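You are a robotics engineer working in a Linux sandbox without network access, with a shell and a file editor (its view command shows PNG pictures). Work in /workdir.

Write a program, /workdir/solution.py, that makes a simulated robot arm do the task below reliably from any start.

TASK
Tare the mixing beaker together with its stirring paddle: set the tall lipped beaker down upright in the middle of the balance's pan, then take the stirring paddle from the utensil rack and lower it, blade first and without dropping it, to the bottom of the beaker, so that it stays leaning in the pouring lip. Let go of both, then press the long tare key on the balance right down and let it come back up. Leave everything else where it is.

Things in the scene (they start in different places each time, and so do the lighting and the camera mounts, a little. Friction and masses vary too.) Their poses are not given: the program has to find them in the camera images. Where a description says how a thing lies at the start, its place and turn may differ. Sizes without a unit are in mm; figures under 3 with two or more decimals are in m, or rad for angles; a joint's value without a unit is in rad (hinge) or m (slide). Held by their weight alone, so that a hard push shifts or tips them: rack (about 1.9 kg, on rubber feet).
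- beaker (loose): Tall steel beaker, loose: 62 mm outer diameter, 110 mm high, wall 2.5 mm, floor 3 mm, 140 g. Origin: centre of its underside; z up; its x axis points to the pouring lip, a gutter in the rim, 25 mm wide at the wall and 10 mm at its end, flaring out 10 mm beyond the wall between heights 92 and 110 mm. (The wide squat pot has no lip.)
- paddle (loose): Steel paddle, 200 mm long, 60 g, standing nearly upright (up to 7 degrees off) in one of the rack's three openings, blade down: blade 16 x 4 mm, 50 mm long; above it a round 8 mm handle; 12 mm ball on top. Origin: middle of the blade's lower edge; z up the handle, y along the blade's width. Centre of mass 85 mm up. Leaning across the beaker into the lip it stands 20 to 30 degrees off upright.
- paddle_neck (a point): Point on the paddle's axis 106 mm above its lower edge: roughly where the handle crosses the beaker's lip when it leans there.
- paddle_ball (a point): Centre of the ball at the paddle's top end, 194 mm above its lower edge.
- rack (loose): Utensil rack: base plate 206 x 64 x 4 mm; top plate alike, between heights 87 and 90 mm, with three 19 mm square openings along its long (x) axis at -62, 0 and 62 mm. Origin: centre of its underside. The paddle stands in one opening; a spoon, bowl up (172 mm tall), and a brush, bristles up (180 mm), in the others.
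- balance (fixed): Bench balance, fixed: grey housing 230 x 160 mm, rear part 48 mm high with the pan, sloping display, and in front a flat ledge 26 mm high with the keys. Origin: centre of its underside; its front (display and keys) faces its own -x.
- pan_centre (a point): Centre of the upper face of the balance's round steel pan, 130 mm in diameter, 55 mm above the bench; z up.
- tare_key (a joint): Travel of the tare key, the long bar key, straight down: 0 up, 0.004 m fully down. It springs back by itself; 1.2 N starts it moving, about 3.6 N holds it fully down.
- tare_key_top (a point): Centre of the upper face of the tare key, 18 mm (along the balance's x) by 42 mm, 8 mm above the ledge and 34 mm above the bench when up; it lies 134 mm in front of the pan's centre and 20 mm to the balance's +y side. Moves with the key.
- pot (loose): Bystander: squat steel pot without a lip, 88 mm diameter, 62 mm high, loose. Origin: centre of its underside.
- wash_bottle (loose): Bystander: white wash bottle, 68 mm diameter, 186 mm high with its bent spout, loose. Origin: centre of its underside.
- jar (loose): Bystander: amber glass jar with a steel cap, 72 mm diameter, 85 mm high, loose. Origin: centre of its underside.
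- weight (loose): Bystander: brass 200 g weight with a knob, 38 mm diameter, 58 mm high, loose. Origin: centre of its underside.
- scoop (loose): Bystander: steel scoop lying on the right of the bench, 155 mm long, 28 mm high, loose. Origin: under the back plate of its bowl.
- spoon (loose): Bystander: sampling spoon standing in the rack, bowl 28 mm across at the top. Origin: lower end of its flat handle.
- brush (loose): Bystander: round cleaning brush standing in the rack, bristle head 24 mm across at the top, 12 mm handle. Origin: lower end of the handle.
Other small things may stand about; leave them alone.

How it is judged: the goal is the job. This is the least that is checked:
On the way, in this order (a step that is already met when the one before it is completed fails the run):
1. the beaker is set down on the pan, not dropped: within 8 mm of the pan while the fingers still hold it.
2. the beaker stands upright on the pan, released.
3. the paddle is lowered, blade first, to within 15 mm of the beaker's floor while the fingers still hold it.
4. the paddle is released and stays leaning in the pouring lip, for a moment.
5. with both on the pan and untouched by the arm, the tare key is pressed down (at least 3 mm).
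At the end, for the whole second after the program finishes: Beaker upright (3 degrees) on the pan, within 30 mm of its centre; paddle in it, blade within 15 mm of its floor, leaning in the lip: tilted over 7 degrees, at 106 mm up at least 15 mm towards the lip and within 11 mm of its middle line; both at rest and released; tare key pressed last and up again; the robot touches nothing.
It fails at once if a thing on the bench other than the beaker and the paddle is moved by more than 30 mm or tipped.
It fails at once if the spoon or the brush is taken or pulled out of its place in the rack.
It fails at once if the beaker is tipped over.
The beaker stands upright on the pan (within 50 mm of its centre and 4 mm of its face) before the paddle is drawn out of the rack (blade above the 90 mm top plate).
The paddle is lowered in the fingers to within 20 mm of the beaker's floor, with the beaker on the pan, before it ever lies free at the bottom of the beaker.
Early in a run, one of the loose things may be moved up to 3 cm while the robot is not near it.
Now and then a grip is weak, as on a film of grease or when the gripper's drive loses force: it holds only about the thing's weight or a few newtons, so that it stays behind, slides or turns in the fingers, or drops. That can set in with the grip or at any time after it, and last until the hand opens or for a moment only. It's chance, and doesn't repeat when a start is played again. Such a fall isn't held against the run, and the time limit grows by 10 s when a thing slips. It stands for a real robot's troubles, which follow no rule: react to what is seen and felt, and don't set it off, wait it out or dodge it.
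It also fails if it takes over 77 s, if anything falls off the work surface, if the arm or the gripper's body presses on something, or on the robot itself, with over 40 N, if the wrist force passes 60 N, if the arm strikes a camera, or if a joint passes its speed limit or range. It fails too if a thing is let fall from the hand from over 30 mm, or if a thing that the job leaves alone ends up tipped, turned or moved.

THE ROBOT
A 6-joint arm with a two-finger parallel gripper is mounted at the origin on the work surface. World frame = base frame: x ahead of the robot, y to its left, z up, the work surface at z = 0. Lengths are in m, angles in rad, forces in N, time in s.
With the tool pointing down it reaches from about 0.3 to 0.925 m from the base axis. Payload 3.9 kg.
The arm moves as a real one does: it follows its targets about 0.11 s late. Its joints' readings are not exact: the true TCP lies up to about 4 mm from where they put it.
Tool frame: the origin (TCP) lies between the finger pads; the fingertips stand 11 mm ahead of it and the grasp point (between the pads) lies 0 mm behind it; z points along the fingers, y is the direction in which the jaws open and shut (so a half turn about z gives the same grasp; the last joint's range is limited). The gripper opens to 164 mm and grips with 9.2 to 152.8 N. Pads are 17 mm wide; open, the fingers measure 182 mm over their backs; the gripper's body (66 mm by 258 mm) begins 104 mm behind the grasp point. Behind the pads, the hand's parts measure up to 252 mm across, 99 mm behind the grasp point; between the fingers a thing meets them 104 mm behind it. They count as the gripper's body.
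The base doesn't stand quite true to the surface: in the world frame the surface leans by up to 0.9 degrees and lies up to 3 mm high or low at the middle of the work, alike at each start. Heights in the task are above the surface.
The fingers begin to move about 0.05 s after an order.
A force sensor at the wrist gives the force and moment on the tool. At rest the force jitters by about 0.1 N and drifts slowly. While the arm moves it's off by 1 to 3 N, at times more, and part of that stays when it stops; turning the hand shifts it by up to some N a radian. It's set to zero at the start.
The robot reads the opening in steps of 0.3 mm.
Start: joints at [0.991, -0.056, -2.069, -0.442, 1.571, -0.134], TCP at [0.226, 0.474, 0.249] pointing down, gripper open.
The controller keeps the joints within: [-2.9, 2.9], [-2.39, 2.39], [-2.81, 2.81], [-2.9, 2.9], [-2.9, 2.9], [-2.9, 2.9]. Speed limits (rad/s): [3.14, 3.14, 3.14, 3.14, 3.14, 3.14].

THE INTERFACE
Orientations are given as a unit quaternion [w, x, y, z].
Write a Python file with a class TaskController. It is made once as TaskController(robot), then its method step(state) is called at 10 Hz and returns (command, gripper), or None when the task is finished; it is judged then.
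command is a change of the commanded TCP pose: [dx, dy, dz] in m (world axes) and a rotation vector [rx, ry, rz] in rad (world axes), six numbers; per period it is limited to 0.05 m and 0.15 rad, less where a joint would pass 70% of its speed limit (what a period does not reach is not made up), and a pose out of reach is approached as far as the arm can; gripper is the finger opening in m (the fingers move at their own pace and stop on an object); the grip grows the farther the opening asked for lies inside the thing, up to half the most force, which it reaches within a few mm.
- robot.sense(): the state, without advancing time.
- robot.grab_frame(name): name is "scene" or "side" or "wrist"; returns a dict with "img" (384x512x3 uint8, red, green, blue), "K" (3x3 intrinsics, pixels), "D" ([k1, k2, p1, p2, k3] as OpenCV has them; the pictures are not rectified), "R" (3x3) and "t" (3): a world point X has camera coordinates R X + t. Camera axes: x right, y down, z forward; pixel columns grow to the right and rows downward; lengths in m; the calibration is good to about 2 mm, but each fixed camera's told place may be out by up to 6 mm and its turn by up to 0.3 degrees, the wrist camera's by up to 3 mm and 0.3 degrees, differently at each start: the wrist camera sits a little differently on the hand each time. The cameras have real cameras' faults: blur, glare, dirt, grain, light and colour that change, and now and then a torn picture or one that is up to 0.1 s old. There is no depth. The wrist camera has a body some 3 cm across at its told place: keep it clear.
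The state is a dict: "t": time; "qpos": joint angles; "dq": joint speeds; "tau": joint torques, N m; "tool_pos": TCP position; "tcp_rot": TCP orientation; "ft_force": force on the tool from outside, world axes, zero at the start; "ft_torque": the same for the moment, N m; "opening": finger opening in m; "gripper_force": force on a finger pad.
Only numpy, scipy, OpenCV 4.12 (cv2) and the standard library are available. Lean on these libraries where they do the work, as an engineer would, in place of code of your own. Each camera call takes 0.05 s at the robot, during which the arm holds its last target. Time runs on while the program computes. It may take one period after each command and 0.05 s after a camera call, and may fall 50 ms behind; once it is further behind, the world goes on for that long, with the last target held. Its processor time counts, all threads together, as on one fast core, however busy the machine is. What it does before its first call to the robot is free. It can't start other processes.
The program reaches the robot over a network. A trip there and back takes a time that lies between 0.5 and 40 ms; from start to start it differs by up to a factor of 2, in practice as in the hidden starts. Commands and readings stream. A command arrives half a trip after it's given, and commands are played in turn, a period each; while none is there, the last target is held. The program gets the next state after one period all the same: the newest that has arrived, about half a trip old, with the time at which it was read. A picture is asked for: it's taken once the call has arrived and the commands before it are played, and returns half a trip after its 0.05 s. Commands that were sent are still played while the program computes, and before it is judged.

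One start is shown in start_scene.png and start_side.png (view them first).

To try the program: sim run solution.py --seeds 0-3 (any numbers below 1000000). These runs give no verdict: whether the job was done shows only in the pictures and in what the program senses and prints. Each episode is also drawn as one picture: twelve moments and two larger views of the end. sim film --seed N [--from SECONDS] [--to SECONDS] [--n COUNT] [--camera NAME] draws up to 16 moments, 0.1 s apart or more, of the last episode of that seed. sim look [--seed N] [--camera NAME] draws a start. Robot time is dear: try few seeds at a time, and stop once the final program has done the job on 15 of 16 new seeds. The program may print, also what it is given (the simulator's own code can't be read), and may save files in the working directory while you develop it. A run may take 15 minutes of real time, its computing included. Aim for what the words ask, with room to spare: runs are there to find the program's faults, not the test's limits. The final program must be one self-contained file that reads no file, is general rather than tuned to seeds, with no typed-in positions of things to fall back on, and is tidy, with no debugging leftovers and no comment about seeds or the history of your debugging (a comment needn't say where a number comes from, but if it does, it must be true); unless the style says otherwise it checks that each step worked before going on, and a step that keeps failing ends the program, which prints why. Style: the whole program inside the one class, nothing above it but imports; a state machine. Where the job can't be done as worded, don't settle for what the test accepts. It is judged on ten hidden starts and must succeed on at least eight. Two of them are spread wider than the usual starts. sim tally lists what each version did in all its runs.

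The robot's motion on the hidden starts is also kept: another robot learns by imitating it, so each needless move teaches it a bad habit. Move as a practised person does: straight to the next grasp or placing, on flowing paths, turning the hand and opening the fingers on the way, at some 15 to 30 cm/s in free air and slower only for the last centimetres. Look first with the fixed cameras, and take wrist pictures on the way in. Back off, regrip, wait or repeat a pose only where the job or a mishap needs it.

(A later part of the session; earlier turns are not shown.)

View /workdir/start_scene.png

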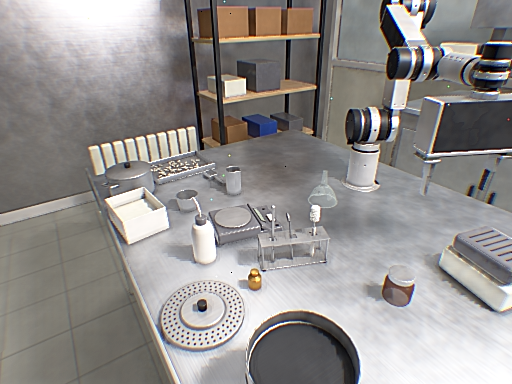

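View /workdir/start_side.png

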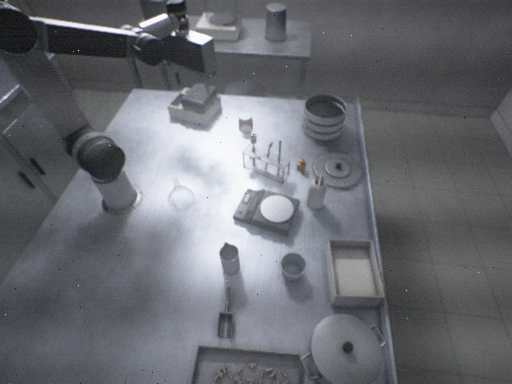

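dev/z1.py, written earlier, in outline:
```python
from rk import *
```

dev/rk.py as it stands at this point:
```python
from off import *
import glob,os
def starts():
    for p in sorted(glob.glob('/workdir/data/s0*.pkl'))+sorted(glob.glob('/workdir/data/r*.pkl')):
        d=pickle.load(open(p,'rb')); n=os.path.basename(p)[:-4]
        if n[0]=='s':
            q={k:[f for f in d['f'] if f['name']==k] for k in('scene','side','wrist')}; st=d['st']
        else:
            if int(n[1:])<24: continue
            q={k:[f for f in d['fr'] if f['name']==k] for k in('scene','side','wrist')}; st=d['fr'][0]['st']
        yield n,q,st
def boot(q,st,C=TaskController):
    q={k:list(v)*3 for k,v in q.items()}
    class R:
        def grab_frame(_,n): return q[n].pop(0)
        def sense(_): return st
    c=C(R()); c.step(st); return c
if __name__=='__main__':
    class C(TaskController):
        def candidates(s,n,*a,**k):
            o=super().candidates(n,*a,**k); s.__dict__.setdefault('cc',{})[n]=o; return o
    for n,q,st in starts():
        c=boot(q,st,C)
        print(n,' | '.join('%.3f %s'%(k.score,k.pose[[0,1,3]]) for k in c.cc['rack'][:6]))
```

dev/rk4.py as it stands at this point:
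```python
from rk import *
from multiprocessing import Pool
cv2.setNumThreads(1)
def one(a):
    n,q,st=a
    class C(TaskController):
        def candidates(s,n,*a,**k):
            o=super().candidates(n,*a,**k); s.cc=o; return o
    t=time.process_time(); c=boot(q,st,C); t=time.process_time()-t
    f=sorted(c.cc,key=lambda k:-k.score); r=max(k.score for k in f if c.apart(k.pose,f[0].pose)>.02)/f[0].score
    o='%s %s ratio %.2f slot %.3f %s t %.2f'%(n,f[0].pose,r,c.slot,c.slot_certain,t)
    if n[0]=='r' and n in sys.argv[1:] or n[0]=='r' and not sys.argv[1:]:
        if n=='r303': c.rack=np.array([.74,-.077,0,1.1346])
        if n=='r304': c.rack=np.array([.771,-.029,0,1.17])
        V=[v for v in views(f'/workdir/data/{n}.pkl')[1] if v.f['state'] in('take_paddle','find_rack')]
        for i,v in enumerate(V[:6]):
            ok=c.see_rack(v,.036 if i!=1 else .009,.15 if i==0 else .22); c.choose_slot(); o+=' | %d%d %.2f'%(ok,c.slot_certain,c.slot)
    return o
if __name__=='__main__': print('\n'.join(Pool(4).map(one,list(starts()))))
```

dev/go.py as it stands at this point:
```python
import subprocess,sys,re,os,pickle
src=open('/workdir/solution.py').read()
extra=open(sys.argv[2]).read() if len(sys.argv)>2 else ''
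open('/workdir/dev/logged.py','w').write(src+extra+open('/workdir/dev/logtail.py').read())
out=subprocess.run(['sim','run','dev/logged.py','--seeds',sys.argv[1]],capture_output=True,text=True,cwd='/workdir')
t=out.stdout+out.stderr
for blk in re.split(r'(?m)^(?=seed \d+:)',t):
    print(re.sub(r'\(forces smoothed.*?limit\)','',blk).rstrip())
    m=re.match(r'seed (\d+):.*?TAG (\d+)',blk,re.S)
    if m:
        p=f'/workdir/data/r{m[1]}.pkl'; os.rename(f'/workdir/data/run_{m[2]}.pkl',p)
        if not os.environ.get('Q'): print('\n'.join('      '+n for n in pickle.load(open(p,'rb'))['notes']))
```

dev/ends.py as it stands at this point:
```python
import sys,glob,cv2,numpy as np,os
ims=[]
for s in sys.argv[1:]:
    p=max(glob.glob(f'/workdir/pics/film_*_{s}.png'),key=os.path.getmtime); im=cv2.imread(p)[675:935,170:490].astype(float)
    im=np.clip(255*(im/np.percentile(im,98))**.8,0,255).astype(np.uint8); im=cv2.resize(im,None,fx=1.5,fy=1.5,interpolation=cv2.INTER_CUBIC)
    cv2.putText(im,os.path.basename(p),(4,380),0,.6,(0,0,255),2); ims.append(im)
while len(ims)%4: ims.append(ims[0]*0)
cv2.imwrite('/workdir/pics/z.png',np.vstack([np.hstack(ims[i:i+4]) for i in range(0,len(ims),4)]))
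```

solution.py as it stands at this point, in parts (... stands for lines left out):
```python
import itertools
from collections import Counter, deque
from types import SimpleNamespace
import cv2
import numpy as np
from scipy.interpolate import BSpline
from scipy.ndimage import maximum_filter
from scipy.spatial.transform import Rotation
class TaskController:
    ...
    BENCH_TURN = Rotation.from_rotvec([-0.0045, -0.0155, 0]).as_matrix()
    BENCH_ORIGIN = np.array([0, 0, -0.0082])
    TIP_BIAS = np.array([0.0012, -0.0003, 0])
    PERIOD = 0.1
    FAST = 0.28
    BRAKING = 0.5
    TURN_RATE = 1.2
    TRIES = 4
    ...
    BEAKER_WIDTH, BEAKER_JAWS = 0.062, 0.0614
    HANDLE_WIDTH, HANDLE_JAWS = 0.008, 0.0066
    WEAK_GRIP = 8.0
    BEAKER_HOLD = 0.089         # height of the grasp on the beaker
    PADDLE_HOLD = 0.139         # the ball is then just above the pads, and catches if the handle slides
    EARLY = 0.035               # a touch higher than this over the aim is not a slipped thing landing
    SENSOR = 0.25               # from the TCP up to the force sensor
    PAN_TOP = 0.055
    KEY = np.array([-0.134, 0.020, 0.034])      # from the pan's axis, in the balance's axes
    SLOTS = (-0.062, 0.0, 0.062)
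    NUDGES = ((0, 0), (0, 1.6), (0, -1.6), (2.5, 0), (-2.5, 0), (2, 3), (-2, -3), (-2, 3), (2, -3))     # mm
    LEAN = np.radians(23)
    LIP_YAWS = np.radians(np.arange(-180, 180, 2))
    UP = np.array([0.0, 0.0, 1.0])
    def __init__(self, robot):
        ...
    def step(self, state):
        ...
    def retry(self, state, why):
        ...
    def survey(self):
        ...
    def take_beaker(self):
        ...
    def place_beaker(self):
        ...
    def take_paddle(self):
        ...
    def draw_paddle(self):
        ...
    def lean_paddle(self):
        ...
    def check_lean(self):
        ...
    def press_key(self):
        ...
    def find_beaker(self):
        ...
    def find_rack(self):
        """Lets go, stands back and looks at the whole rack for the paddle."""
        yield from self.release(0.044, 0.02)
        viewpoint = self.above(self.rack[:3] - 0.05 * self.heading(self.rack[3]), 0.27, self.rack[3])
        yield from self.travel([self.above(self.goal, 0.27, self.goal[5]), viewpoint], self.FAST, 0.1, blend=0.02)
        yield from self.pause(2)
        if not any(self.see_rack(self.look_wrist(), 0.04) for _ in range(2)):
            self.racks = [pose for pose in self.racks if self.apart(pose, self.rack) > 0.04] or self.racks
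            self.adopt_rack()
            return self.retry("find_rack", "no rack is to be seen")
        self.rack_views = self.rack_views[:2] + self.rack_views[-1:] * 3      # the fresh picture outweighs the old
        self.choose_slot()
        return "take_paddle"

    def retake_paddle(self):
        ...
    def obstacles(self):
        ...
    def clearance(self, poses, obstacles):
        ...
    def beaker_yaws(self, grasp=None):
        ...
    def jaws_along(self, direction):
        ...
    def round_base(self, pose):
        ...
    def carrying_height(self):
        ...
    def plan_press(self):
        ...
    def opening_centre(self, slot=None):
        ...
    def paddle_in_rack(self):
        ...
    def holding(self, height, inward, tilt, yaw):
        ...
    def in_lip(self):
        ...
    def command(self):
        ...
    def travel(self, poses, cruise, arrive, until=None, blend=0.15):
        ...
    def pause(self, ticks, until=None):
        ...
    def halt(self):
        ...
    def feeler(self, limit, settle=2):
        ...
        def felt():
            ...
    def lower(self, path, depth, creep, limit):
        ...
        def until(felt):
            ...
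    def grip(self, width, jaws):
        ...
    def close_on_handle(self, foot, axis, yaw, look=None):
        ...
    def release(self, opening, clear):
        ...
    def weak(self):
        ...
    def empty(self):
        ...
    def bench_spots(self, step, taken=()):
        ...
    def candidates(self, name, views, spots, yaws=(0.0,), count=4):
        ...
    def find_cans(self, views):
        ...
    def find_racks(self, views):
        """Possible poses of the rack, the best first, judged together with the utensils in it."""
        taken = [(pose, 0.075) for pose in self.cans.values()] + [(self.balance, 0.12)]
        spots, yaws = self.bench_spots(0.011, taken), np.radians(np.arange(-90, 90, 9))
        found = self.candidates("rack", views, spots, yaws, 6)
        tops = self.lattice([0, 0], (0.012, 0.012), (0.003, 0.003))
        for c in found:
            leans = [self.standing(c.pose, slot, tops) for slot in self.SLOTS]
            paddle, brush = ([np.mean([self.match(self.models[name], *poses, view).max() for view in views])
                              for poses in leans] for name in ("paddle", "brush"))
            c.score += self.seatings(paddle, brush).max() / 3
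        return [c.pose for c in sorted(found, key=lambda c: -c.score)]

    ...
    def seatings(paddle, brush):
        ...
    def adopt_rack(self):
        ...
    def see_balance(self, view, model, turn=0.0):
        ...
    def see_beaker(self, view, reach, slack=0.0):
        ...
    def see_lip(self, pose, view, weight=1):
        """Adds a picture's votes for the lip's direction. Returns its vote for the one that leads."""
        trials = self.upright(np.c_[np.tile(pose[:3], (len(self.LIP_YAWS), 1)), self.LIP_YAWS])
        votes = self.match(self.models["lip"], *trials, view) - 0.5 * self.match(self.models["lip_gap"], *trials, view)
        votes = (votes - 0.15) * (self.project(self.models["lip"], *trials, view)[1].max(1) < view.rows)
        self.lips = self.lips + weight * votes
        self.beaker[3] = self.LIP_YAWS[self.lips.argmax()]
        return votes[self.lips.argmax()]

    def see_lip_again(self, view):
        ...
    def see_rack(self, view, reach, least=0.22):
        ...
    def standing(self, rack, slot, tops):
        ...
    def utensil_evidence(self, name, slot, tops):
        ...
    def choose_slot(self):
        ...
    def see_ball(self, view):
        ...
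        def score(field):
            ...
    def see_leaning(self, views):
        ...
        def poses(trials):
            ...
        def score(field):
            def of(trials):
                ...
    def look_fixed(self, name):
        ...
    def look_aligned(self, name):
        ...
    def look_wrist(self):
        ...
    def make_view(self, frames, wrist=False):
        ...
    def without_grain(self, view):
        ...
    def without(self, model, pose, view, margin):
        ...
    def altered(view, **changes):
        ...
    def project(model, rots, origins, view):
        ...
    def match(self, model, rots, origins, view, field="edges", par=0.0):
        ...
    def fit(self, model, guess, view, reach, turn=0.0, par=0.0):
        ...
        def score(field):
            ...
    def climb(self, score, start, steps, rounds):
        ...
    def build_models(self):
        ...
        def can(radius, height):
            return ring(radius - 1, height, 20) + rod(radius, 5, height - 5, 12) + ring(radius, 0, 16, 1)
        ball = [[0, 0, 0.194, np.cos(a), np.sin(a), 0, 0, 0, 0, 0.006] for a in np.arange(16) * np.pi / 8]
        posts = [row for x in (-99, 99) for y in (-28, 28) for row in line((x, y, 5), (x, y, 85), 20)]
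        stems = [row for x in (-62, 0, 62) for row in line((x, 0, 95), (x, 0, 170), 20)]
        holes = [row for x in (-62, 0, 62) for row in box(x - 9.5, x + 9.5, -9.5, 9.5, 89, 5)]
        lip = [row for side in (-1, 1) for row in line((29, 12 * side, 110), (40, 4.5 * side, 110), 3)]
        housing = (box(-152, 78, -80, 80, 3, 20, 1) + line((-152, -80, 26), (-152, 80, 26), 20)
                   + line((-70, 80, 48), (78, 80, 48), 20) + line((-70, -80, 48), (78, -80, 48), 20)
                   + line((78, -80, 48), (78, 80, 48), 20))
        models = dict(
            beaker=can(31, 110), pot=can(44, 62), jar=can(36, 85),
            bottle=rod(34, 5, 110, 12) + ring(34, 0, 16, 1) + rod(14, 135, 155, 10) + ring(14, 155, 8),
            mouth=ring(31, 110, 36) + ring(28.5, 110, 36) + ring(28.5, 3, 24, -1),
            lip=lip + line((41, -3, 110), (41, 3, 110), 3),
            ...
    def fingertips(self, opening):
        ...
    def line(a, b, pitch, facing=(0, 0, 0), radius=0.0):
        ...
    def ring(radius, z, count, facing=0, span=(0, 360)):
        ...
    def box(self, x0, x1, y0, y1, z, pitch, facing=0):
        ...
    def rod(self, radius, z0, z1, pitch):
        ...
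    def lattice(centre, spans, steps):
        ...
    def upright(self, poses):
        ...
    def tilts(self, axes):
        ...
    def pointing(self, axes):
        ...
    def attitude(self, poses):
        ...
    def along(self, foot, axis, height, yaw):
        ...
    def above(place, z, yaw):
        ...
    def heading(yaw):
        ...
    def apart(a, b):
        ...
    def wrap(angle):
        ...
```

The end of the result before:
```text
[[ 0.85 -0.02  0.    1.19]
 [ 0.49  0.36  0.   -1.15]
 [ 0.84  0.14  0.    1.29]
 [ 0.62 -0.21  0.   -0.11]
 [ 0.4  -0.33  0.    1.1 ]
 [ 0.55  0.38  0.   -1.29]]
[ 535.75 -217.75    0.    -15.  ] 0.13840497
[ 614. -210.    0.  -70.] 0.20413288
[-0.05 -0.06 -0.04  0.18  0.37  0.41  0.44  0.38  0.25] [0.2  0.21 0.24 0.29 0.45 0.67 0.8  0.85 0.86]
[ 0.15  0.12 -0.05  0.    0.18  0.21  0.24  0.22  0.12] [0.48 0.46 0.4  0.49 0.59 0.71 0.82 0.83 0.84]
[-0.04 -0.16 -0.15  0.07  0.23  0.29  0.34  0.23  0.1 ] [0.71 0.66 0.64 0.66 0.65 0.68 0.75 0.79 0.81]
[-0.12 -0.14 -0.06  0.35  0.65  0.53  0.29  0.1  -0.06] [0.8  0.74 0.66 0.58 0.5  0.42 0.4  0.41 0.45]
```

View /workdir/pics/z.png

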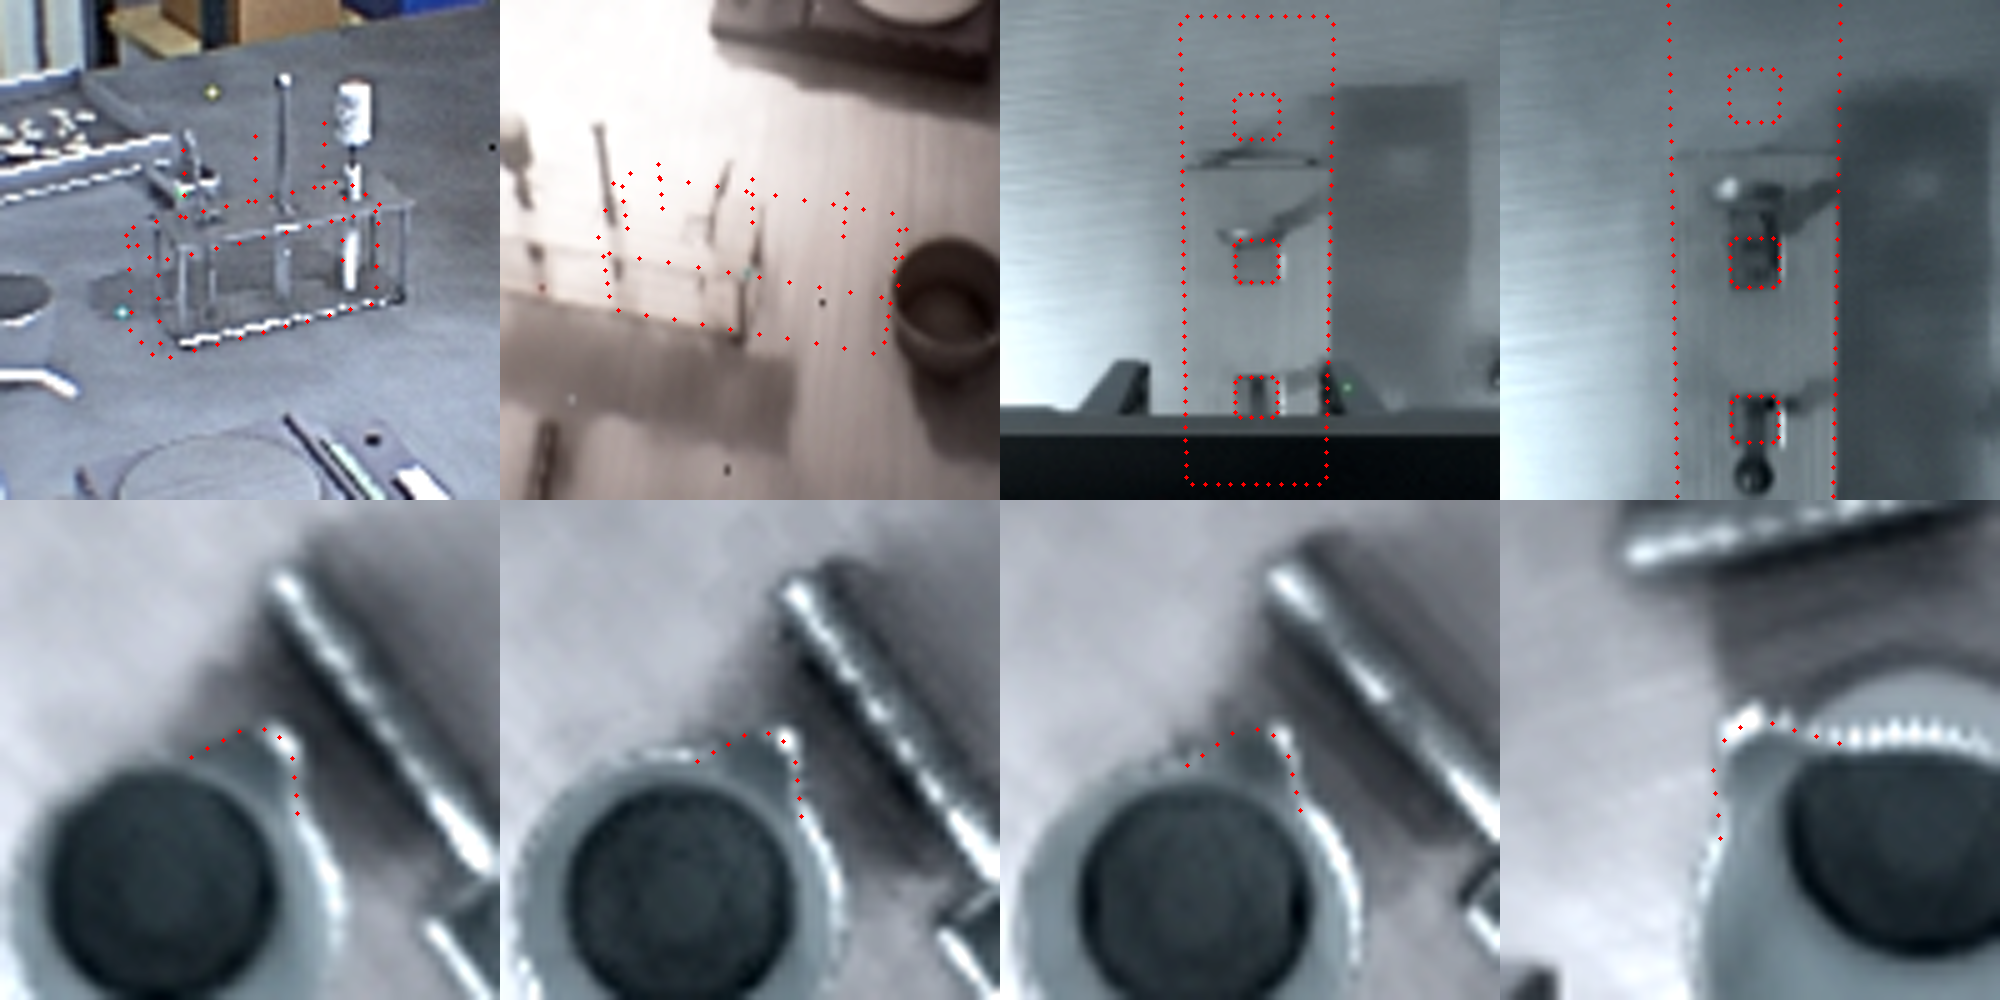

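```bash
cd /workdir/dev && cat > z2.py <<'E'
from z1 import *
n,q,st=[x for x in starts() if x[0]=='r402'][0]
c=boot(q,st); true=np.array([.516,-.211,0,-.095]); vs=[c.without_grain(v) for v in c.fixed_views]; ims=[]
for v,pv,nm in zip(c.fixed_views,vs,('scene','side')):
    p,e=c.fit(c.models['rack'],true,pv,.012,.08); print(p*1e3,e,c.match(c.models['rack'],*c.upright(p),v))
    ims.append(draw(c,v,cv2.undistort(q[nm][0]['img'],q[nm][0]['K'],q[nm][0]['D']),'rack',p,50,7))
cv2.imwrite('/workdir/pics/z.png',np.hstack(ims))
taken=[(p,.075) for p in c.cans.values()]+[(c.balance,.12)]; print(c.cans)
for k in c.candidates('rack',vs,c.bench_spots(.011,taken),np.radians(np.arange(-90,90,9)),24): print(k.pose,round(k.score,3))
E
python3 z2.py
cat > lp5.py <<'E'
from rk import *
from multiprocessing import Pool
cv2.setNumThreads(1)
def one(p):
    c,V,d=views(f'/workdir/data/{p}.pkl'); N=d['notes']; i=[k for k,n in enumerate(N) if '== place_beaker' in n][0]
    truth=np.radians([float(n.split()[2]) for n in N[:i] if n.split()[1]=='lip'][-1])
    if '303' in p: truth=np.radians(-132)
    B=[nums(n) for n in N if 'beaker True' in n and nums(n)[2]<.05]; out=[]
    floor=np.array(c.ring(28.5,3,72),np.float32)
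    W=[(v,np.array(b),truth) for v,b in zip([v for v in V if v.f['state']=='take_beaker'],B)]
    b=[nums(n) for n in N if 'beaker True' in n and nums(n)[2]>.05][0]
    for v in [v for v in V if v.f['state']=='lean_paddle'][:1]:
        m,e=c.fit(c.models['mouth'],np.array(b),v,.012,par=.4)
        if e>.05: W.append((c.without(c.models['shaft'],np.r_[v.tcp-.139*c.UP,0],v,4),m,b[3]))
    for v,b,t in W:
        T=c.upright(np.c_[np.tile(b[:3],(180,1)),c.LIP_YAWS]); vis=c.project(c.models['lip'],*T,v)[1].max(1)<v.rows
        dd=np.abs(np.degrees(c.wrap(c.LIP_YAWS-t)))
        if not vis[dd<4].all(): continue
        L=c.match(c.models['lip'],*T,v); G=c.match(c.models['lip_gap'],*T,v); G2=c.match(c.models['lip_gap'],*T,c.without(floor,b,v,2))
        out.append((p,v.f['state'][:4],[(x[dd<10].max(),x[(dd>25)&vis].max()) for x in (L-.5*G,L-.25*G,L,L-.5*G2,L-.3*G2,L-.3*np.maximum(G,0))]))
    return out
R=sum(Pool(4).map(one,['r%d'%s for s in [*range(100,106),*range(200,212),303,304,307,402,405]]),[])
for p,s,o in R:
    if min(a-b for a,b in o)<.25: print(p,s,'  '.join('%5.2f/%5.2f'%x for x in o))
A=np.array([o for *_,o in R]); m=A[...,0]-A[...,1]; print(len(A),m.mean(0),(m<0).sum(0),(m<.1).sum(0),'\n',np.sort(A[...,0],0)[:4],np.sort(A[...,1],0)[-4:])
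E
python3 lp5.py
```

View /workdir/pics/z.png

```text
[ 505.  -227.     0.  -157.5] 0.21436962 [0.33]
[ 520.5 -203.     0.  -140. ] 0.30220228 [0.43]
{'beaker': array([0.58, 0.27, 0.  , 0.  ]), 'pot': array([ 0.75, -0.23,  0.  ,  0.  ]), 'jar': array([0.44, 0.48, 0.  , 0.  ]), 'bottle': array([ 0.49, -0.21,  0.  ,  0.  ])}
[ 0.62 -0.21  0.   -0.11] 0.159
[ 0.85 -0.02  0.    1.19] 0.14
[ 0.49  0.36  0.   -1.15] 0.14
[ 0.83 -0.07  0.    1.22] 0.135
[ 0.52 -0.52  0.   -1.26] 0.134
[0.84 0.14 0.   1.29] 0.131
[ 0.4  -0.33  0.    1.1 ] 0.129
[ 0.55 -0.51  0.   -0.94] 0.127
[0.57 0.17 0.   0.82] 0.123
[ 0.43 -0.28  0.    1.06] 0.123
[ 0.85 -0.25  0.    1.26] 0.12
[ 0.76 -0.33  0.    0.  ] 0.119
[0.51 0.2  0.   0.86] 0.117
[ 0.5  -0.29  0.    1.06] 0.116
[0.83 0.11 0.   1.29] 0.109
[ 0.8  -0.14  0.    1.1 ] 0.109
[ 0.51  0.54  0.   -1.31] 0.105
[ 0.51  0.36  0.   -1.61] 0.102
[0.59 0.38 0.   1.45] 0.101
[0.69 0.3  0.   0.87] 0.099
[ 0.55  0.38  0.   -1.29] 0.098
[ 0.54  0.42  0.   -1.22] 0.096
[ 0.57  0.36  0.   -1.45] 0.09
[0.51 0.3  0.   0.04] 0.086
r100 take -0.04/-0.23   0.15/-0.03   0.35/ 0.18  -0.01/-0.09   0.13/-0.01   0.11/-0.07
r100 take -0.05/-0.04   0.14/ 0.06   0.34/ 0.27   0.01/-0.04   0.14/ 0.05   0.11/ 0.04
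r101 lean  0.02/ 0.07   0.02/ 0.13   0.02/ 0.37   0.02/ 0.31   0.02/ 0.34   0.02/ 0.09
r104 lean  0.39/ 0.06   0.44/ 0.22   0.49/ 0.42   0.39/ 0.08   0.43/ 0.20   0.43/ 0.19
r202 lean  0.15/ 0.09   0.18/ 0.20   0.24/ 0.37   0.15/ 0.17   0.18/ 0.23   0.17/ 0.18
r203 lean  0.44/ 0.07   0.42/ 0.08   0.41/ 0.32   0.41/ 0.15   0.41/ 0.16   0.41/ 0.07
r205 take  0.36/ 0.15   0.55/ 0.21   0.75/ 0.30   0.48/ 0.15   0.59/ 0.20   0.52/ 0.20
r208 lean  0.47/ 0.03   0.48/ 0.09   0.50/ 0.32   0.47/ 0.03   0.48/ 0.13   0.48/ 0.06
r209 lean  0.08/ 0.09   0.09/ 0.17   0.15/ 0.40   0.15/ 0.29   0.15/ 0.29   0.08/ 0.12
r210 lean  0.52/ 0.09   0.53/ 0.10   0.55/ 0.33   0.56/ 0.17   0.56/ 0.22   0.53/ 0.09
r211 lean  0.41/ 0.00   0.41/ 0.20   0.41/ 0.40   0.41/ 0.19   0.41/ 0.23   0.41/ 0.16
r303 lean -0.18/ 0.19  -0.02/ 0.22   0.13/ 0.46  -0.05/ 0.35   0.03/ 0.40  -0.05/ 0.18
r402 take  0.29/ 0.41   0.49/ 0.41   0.70/ 0.41   0.40/ 0.41   0.52/ 0.41   0.45/ 0.41
r405 take  0.13/-0.08   0.25/ 0.08   0.45/ 0.24   0.43/ 0.11   0.44/ 0.11   0.22/ 0.05
r405 take -0.02/-0.04   0.16/ 0.09   0.34/ 0.21   0.33/ 0.10   0.33/ 0.10   0.13/ 0.06
r405 lean  0.49/ 0.05   0.52/ 0.09   0.55/ 0.34   0.54/ 0.22   0.54/ 0.23   0.51/ 0.05
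59 [0.51 0.45 0.35 0.44 0.42 0.46] [5 4 4 5 4 4] [7 7 8 7 5 7] 
 [[-0.18 -0.02  0.02 -0.05  0.02 -0.05]
 [-0.05  0.02  0.13 -0.01  0.03  0.02]
 [-0.04  0.09  0.15  0.01  0.13  0.08]
 [-0.02  0.14  0.24  0.02  0.14  0.11]] [[0.2  0.28 0.44 0.36 0.4  0.24]
 [0.27 0.29 0.45 0.41 0.41 0.28]
 [0.28 0.36 0.46 0.42 0.42 0.34]
 [0.41 0.41 0.53 0.43 0.43 0.41]]
```

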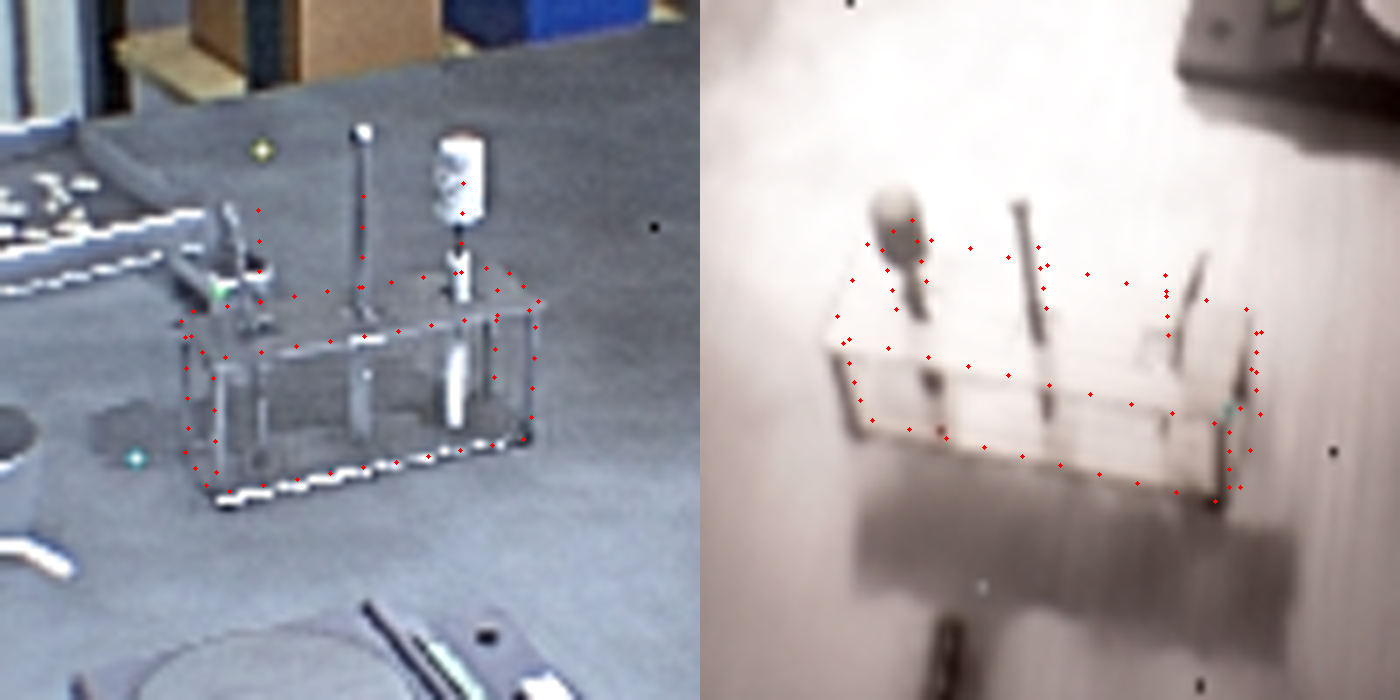

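```bash
cd /workdir && cp solution.py dev/sol_v20.py && python3 - <<'E'
s=open('solution.py').read()
def rep(a,b):
    global s
    assert s.count(a)==1,a; s=s.replace(a,b)
rep('''        taken = [(pose, 0.075) for pose in self.cans.values()] + [(self.balance, 0.12)]
''','''        taken = [(self.beaker, 0.075), (self.balance, 0.12)]
''')
rep('''        votes = self.match(self.models["lip"], *trials, view) - 0.5 * self.match(self.models["lip_gap"], *trials, view)
''','''        rim = self.match(self.models["lip_gap"], *trials, self.without(self.models["floor"], pose, view, 2))
        votes = self.match(self.models["lip"], *trials, view) - 0.35 * rim
''')
rep('''            lip=lip + line''','''            floor=ring(28.5, 3, 72),
            lip=lip + line''')
rep('''        if not any(self.see_rack(self.look_wrist(), 0.04) for _ in range(2)):''','''        if not any(self.see_rack(self.look_wrist(), reach) for reach in (0.069, 0.036)):''')
open('solution.py','w').write(s)
E
cd dev; python3 rk4.py r402 r307| cut -c1-150; cat > lp6.py <<'E'
from rk import *
from multiprocessing import Pool
import sol_v20
cv2.setNumThreads(1)
def one(a):
    p,q,st=a
    _,V,d=views(f'/workdir/data/{p}.pkl'); N=d['notes']; i=[k for k,n in enumerate(N) if '== place_beaker' in n][0]
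    truth=np.radians([float(n.split()[2]) for n in N[:i] if n.split()[1]=='lip'][-1]); o=p
    B=[nums(n) for n in N if 'beaker True' in n and nums(n)[2]<.05]
    dd=np.abs(np.degrees(_.wrap(_.LIP_YAWS-truth)))
    for C in (sol_v20.TaskController,TaskController):
        c=boot(q,st,C); f=lambda:' %+4.0f %5.2f'%(np.degrees(c.wrap(c.beaker[3]-truth)),c.lips[dd<12].max()-c.lips[dd>25].max()); o+=' ||'+f()
        for k,(v,b) in enumerate(list(zip([v for v in V if v.f['state']=='take_beaker'],B))[:2]):
            e=c.see_lip(np.array(b),v,2-k); o+=' |'+f()+' (%5.2f)'%e
    return o
print('\n'.join(Pool(4).map(one,[x for x in starts() if x[0][0]=='r'])))
E
python3 lp6.py
```

```text
s000 [ 0.42 -0.27  0.    0.28] ratio 0.80 slot 0.000 True t 1.85
s001 [ 0.59 -0.24  0.    0.44] ratio 0.64 slot 0.062 True t 1.92
s002 [ 0.57 -0.3   0.    0.12] ratio 0.53 slot -0.062 True t 1.82
s003 [ 0.45 -0.4   0.   -0.19] ratio 0.74 slot -0.062 True t 1.79
s004 [ 0.63 -0.29  0.    0.16] ratio 0.60 slot 0.000 True t 1.83
s005 [ 0.43  0.38  0.   -0.19] ratio 0.64 slot 0.062 True t 2.21
s006 [ 0.49  0.29  0.   -0.09] ratio 0.57 slot -0.062 True t 2.08
s007 [ 0.54 -0.26  0.    0.38] ratio 0.66 slot -0.062 True t 2.06
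s008 [ 0.58  0.21  0.   -0.09] ratio 0.73 slot 0.000 True t 1.94
s009 [0.59 0.26 0.   0.28] ratio 0.56 slot 0.000 True t 1.74
s010 [ 0.57 -0.17  0.    0.63] ratio 0.66 slot -0.062 True t 1.93
s011 [ 0.4   0.21  0.   -0.26] ratio 0.56 slot 0.062 True t 1.61
s012 [ 0.64 -0.27  0.    0.07] ratio 0.59 slot 0.000 False t 1.94
s013 [ 0.45 -0.23  0.   -0.44] ratio 0.57 slot 0.000 True t 1.94
s014 [ 0.58  0.23  0.   -0.09] ratio 0.55 slot -0.062 True t 1.73
s015 [ 0.61  0.23  0.   -0.07] ratio 0.56 slot 0.000 True t 1.79
s016 [ 0.43 -0.22  0.    0.  ] ratio 0.62 slot -0.062 True t 1.93
s017 [0.5  0.33 0.   0.28] ratio 0.49 slot 0.062 True t 1.78
s018 [0.48 0.41 0.   0.52] ratio 0.61 slot -0.062 False t 1.77
s019 [ 0.52  0.21  0.   -0.47] ratio 0.75 slot 0.062 True t 1.83
s020 [0.6  0.18 0.   0.12] ratio 0.71 slot 0.062 True t 1.57
s021 [0.53 0.28 0.   0.  ] ratio 0.58 slot -0.062 False t 1.71
s022 [0.49 0.42 0.   0.66] ratio 0.70 slot 0.062 True t 1.82
s023 [ 0.45 -0.32  0.    0.09] ratio 0.51 slot 0.000 True t 1.47
r100 [0.46 0.34 0.   0.04] ratio 0.68 slot -0.062 True t 1.39
r101 [ 0.57 -0.2   0.   -0.19] ratio 0.62 slot -0.062 True t 1.43
r102 [ 0.51 -0.25  0.   -0.23] ratio 0.56 slot 0.000 True t 1.56
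r103 [ 0.43  0.2   0.   -0.19] ratio 0.67 slot -0.062 False t 1.48
r104 [ 0.55  0.43  0.   -0.07] ratio 0.65 slot 0.000 True t 1.34
r105 [ 0.39 -0.23  0.    0.16] ratio 0.50 slot 0.062 True t 1.65
r200 [ 0.58  0.27  0.   -0.23] ratio 0.61 slot 0.000 True t 1.32
r201 [0.49 0.18 0.   0.23] ratio 0.51 slot -0.062 True t 1.46
r202 [ 0.47 -0.22  0.    0.35] ratio 0.73 slot 0.062 True t 1.56
r203 [ 0.58  0.26  0.   -0.24] ratio 0.58 slot 0.062 True t 1.37
r204 [ 0.56  0.24  0.   -0.31] ratio 0.59 slot 0.000 True t 1.34
r205 [ 0.41  0.22  0.   -0.35] ratio 0.63 slot -0.062 False t 1.63
r206 [ 0.62 -0.34  0.    0.44] ratio 0.58 slot -0.062 True t 1.68
r207 [ 0.59 -0.14  0.    0.44] ratio 0.69 slot -0.062 False t 1.95
r208 [ 0.56 -0.44  0.    0.24] ratio 0.58 slot 0.000 False t 1.81
r209 [ 0.54 -0.32  0.   -0.16] ratio 0.54 slot 0.062 True t 1.73
r210 [ 0.6  -0.24  0.    0.11] ratio 0.68 slot 0.062 False t 2.00
r211 [ 0.61  0.26  0.   -0.51] ratio 0.55 slot 0.000 True t 1.97
r303 [ 0.37 -0.23  0.    0.28] ratio 0.72 slot 0.000 True t 1.84
r304 [ 0.49  0.41  0.   -0.16] ratio 0.67 slot -0.062 True t 1.73
r307 [ 0.51 -0.27  0.    0.05] ratio 0.53 slot 0.062 False t 1.85 | 11 0.06 | 10 0.06 | 10 0.06
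r402 [ 0.52 -0.21  0.   -0.09] ratio 0.52 slot 0.000 True t 1.64 | 01 0.00 | 01 0.00 | 01 0.00 | 01 0.00 | 01 0.00 | 01 0.00
r405 [ 0.58  0.38  0.   -0.09] ratio 0.51 slot -0.062 True t 1.86
r100 ||  +14  0.13 |   +0  1.12 ( 0.13) |   +8  1.15 (-0.20) ||   +6  0.30 |   +0  0.94 ( 0.43) |   +8  1.03 (-0.05)
r101 ||   +2  0.95 |   +0  3.42 ( 0.84) |   +0  3.54 (-0.00) ||   +2  0.86 |   +0  2.43 ( 0.79) |   +0  2.58 (-0.00)
r102 ||   -2  1.23 |   +0  3.56 ( 0.80) |   +0  4.19 ( 0.47) ||   -2  0.93 |   +0  2.35 ( 0.70) |   +0  3.17 ( 0.62)
r103 ||   +0  1.12 |   +0  1.94 ( 0.41) |   +2  2.20 ( 0.29) ||   +0  0.87 |   +2  2.12 ( 0.55) |   +2  2.62 ( 0.49)
r104 ||   -2  0.92 |   -2  1.79 ( 0.43) |   +0  2.03 ( 0.27) ||   -2  0.73 |   -2  2.03 ( 0.62) |   +0  2.49 ( 0.49)
r105 ||   +4  0.33 |   +0  1.80 ( 0.23) |   +0  1.88 (-0.00) ||   +6  0.20 |   +0  1.49 ( 0.30) |   +0  1.61 (-0.00)
r200 ||   -2  0.58 |   +0  2.25 ( 0.50) |   +0  2.79 (-0.00) ||   -2  0.35 |   +2  1.76 ( 0.58) |   +2  2.12 (-0.00)
r201 ||   +0  0.86 |   +0  2.82 ( 0.74) |   +0  2.94 (-0.00) ||   +0  0.58 |   +0  2.04 ( 0.74) |   +0  2.03 (-0.00)
r202 ||   +0  0.56 |   +0  1.97 ( 0.29) |   +0  2.31 ( 0.20) ||   +0  0.52 |   +0  1.64 ( 0.56) |   +0  2.31 ( 0.41)
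r203 ||   +2  0.88 |   +0  3.17 ( 0.81) |   +0  3.56 (-0.00) ||   +2  0.60 |   +0  2.22 ( 0.79) |   +0  2.34 (-0.00)
r204 ||   -2  0.95 |   +0  2.34 ( 0.48) |   +0  2.62 ( 0.28) ||   -2  0.66 |   +0  2.41 ( 0.54) |   +0  2.89 ( 0.48)
r205 ||   -4  0.67 |   +0  2.19 ( 0.32) |   +0  2.39 ( 0.21) ||   -4  0.53 |   -2  2.37 ( 0.60) |   +0  2.78 ( 0.41)
r206 ||   -2  0.88 |   +0  1.79 ( 0.37) |   +0  2.08 ( 0.29) ||   +0  0.65 |   +0  1.65 ( 0.50) |   +2  2.37 ( 0.57)
r207 ||   +0  0.70 |   +0  2.35 ( 0.36) |   +0  2.66 ( 0.24) ||   +0  0.59 |   +0  2.49 ( 0.66) |   +0  3.02 ( 0.35)
r208 ||   +2  0.71 |   +0  3.14 ( 0.73) |   +0  3.14 (-0.00) ||   +2  0.65 |   +0  2.22 ( 0.71) |   +0  2.40 (-0.00)
r209 ||   -2  0.66 |   +0  3.27 ( 0.82) |   +0  3.35 (-0.00) ||   -2  0.48 |   -2  2.09 ( 0.78) |   -2  2.16 (-0.00)
r210 ||   -2  1.29 |   +0  3.56 ( 0.76) |   +0  3.56 (-0.00) ||   -2  1.13 |   +0  2.44 ( 0.75) |   +0  2.56 (-0.00)
r211 ||   -2  0.21 |   +0  2.75 ( 0.78) |   +0  2.97 (-0.00) ||   +0  0.08 |   +0  1.74 ( 0.73) |   +0  2.04 (-0.00)
r303 ||   +2  0.58 |   +0  2.32 ( 0.36) |   +0  3.20 ( 0.32) ||   +2  0.50 |   +0  1.32 ( 0.37) |   +0  1.92 ( 0.35)
r304 ||   +0  0.85 |   +0  2.25 ( 0.39) |   +0  2.46 ( 0.22) ||   +0  0.72 |   +0  2.53 ( 0.72) |   +2  3.06 ( 0.55)
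r307 ||   +2  0.51 |   +0  1.76 ( 0.55) |   +0  1.76 (-0.00) ||   +2  0.46 |   +0  1.51 ( 0.54) |   +0  1.64 (-0.00)
r402 ||   +2  0.80 |   +0  1.21 ( 0.14) |   +0  2.05 ( 0.22) ||   +2  0.71 |   +0  1.50 ( 0.33) |   +0  2.43 ( 0.44)
r405 ||   +0  0.81 |   -2  1.70 (-0.02) |   -2  1.83 (-0.24) ||   +0  0.53 |   +0  1.42 ( 0.24) |   +2  1.83 ( 0.13)
```

```bash
cd /workdir && awk 'length>120' solution.py; python3 dev/go.py 402-402 | head -26
```

```text

seed 402: ran (22.34 s, 0.64 s of it while the program computed)
  peaks : {'wrist_N': 16.36, 'joint_speed': 0.47}
  printed:
    Done: beaker and paddle are on the pan and the tare key has been pressed.
    TAG 50295338
seed 402 drawn, picture: /workdir/pics/film_97_402.png
1 run
        0.0 lip 98 0.2635
        0.0 lip 100 0.3589
        0.0 survey [ 0.712   0.066   0.     -0.1047] [0.578  0.272  0.     1.7453] [ 0.52   -0.207   0.     -0.0871] 0
        0.0 == take_beaker
        2.6 beaker True [0.5923 0.26   0.     1.7453] 0.4041
        2.6 lip 96 0.3137
        3.3 beaker True [0.5913 0.2605 0.     1.6755] 0.2853
        3.3 lip 100 0.4988
        4.3 == place_beaker
        5.5 balance [ 0.715   0.0688  0.     -0.1047] 0.1825
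        6.8 halt [715.7814  69.1513 144.6743] 9.444
        7.4 beaker True [0.7158 0.0692 0.055  1.2147] 0.2092
        7.4 == take_paddle
        9.0 rack True [ 0.5175 -0.2115  0.     -0.0921] 0.2673 hole [ 517.5 -211.5]
        9.0 slot 0 True [-2. -2.] [-0.12  0.58 -0.24] [ 0.28 -0.09 -0.5 ]
        9.4 rack True [ 0.5178 -0.2112  0.     -0.0946] 0.3942 hole [ 517.75 -211.25]
        9.4 ball True 0 [-1.25 -0.25] 0.7414
       10.4 rack True [ 0.5178 -0.2107  0.     -0.0971] 0.3969 hole [ 517.75 -210.75]
```

```bash
cd /workdir && md5sum solution.py; sim run solution.py --seeds 500-507 | grep -v drawn; python3 dev/ends.py 500 501 502 503 504 505 506 507
```

View /workdir/pics/z.png

```text
5b6f6aa5a4d8b68def51bedcb77a8697  solution.py
seed 500: ran (22.51 s, 0.28 s of it while the program computed)
  peaks (forces smoothed over 0.04 s; joint_speed as a share of its limit): {'wrist_N': 11.76, 'joint_speed': 0.52}
  printed:
    Done: beaker and paddle are on the pan and the tare key has been pressed.
seed 501: ran (21.24 s, 0.4 s of it while the program computed)
  peaks (forces smoothed over 0.04 s; joint_speed as a share of its limit): {'wrist_N': 20.22, 'joint_speed': 0.49}
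  printed:
    Done: beaker and paddle are on the pan and the tare key has been pressed.
seed 502: ran (23.37 s, 0.6 s of it while the program computed)
  peaks (forces smoothed over 0.04 s; joint_speed as a share of its limit): {'wrist_N': 18.02, 'joint_speed': 0.37}
  printed:
    The rack is not where it was; going on with find_rack.
    Done: beaker and paddle are on the pan and the tare key has been pressed.
seed 503: ran (22.95 s, 0.41 s of it while the program computed)
  peaks (forces smoothed over 0.04 s; joint_speed as a share of its limit): {'wrist_N': 22.45, 'joint_speed': 0.37}
  printed:
    Done: beaker and paddle are on the pan and the tare key has been pressed.
seed 504: ran (25.26 s, 0.51 s of it while the program computed)
  peaks (forces smoothed over 0.04 s; joint_speed as a share of its limit): {'wrist_N': 19.94, 'joint_speed': 0.39}
  printed:
    The lip is hidden; going on with find_beaker.
    Done: beaker and paddle are on the pan and the tare key has been pressed.
seed 505: ran (22.08 s, 0.78 s of it while the program computed)
  peaks (forces smoothed over 0.04 s; joint_speed as a share of its limit): {'wrist_N': 16.84, 'joint_speed': 0.28}
  printed:
    Done: beaker and paddle are on the pan and the tare key has been pressed.
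seed 506: ran (18.97 s, 0.35 s of it while the program computed)
  peaks (forces smoothed over 0.04 s; joint_speed as a share of its limit): {'wrist_N': 5.81, 'joint_speed': 0.49}
  printed:
    The rack is not where it was; going on with find_rack.
    No rack is to be seen; going on with find_rack.
    No rack is to be seen; going on with find_rack.
    No rack is to be seen; going on with find_rack.
    Giving up after 4 tries: no rack is to be seen.
seed 507: ran (24.67 s, 0.43 s of it while the program computed)
  peaks (forces smoothed over 0.04 s; joint_speed as a share of its limit): {'wrist_N': 17.15, 'joint_speed': 0.49}
  printed:
    Done: beaker and paddle are on the pan and the tare key has been pressed.
8 run
```

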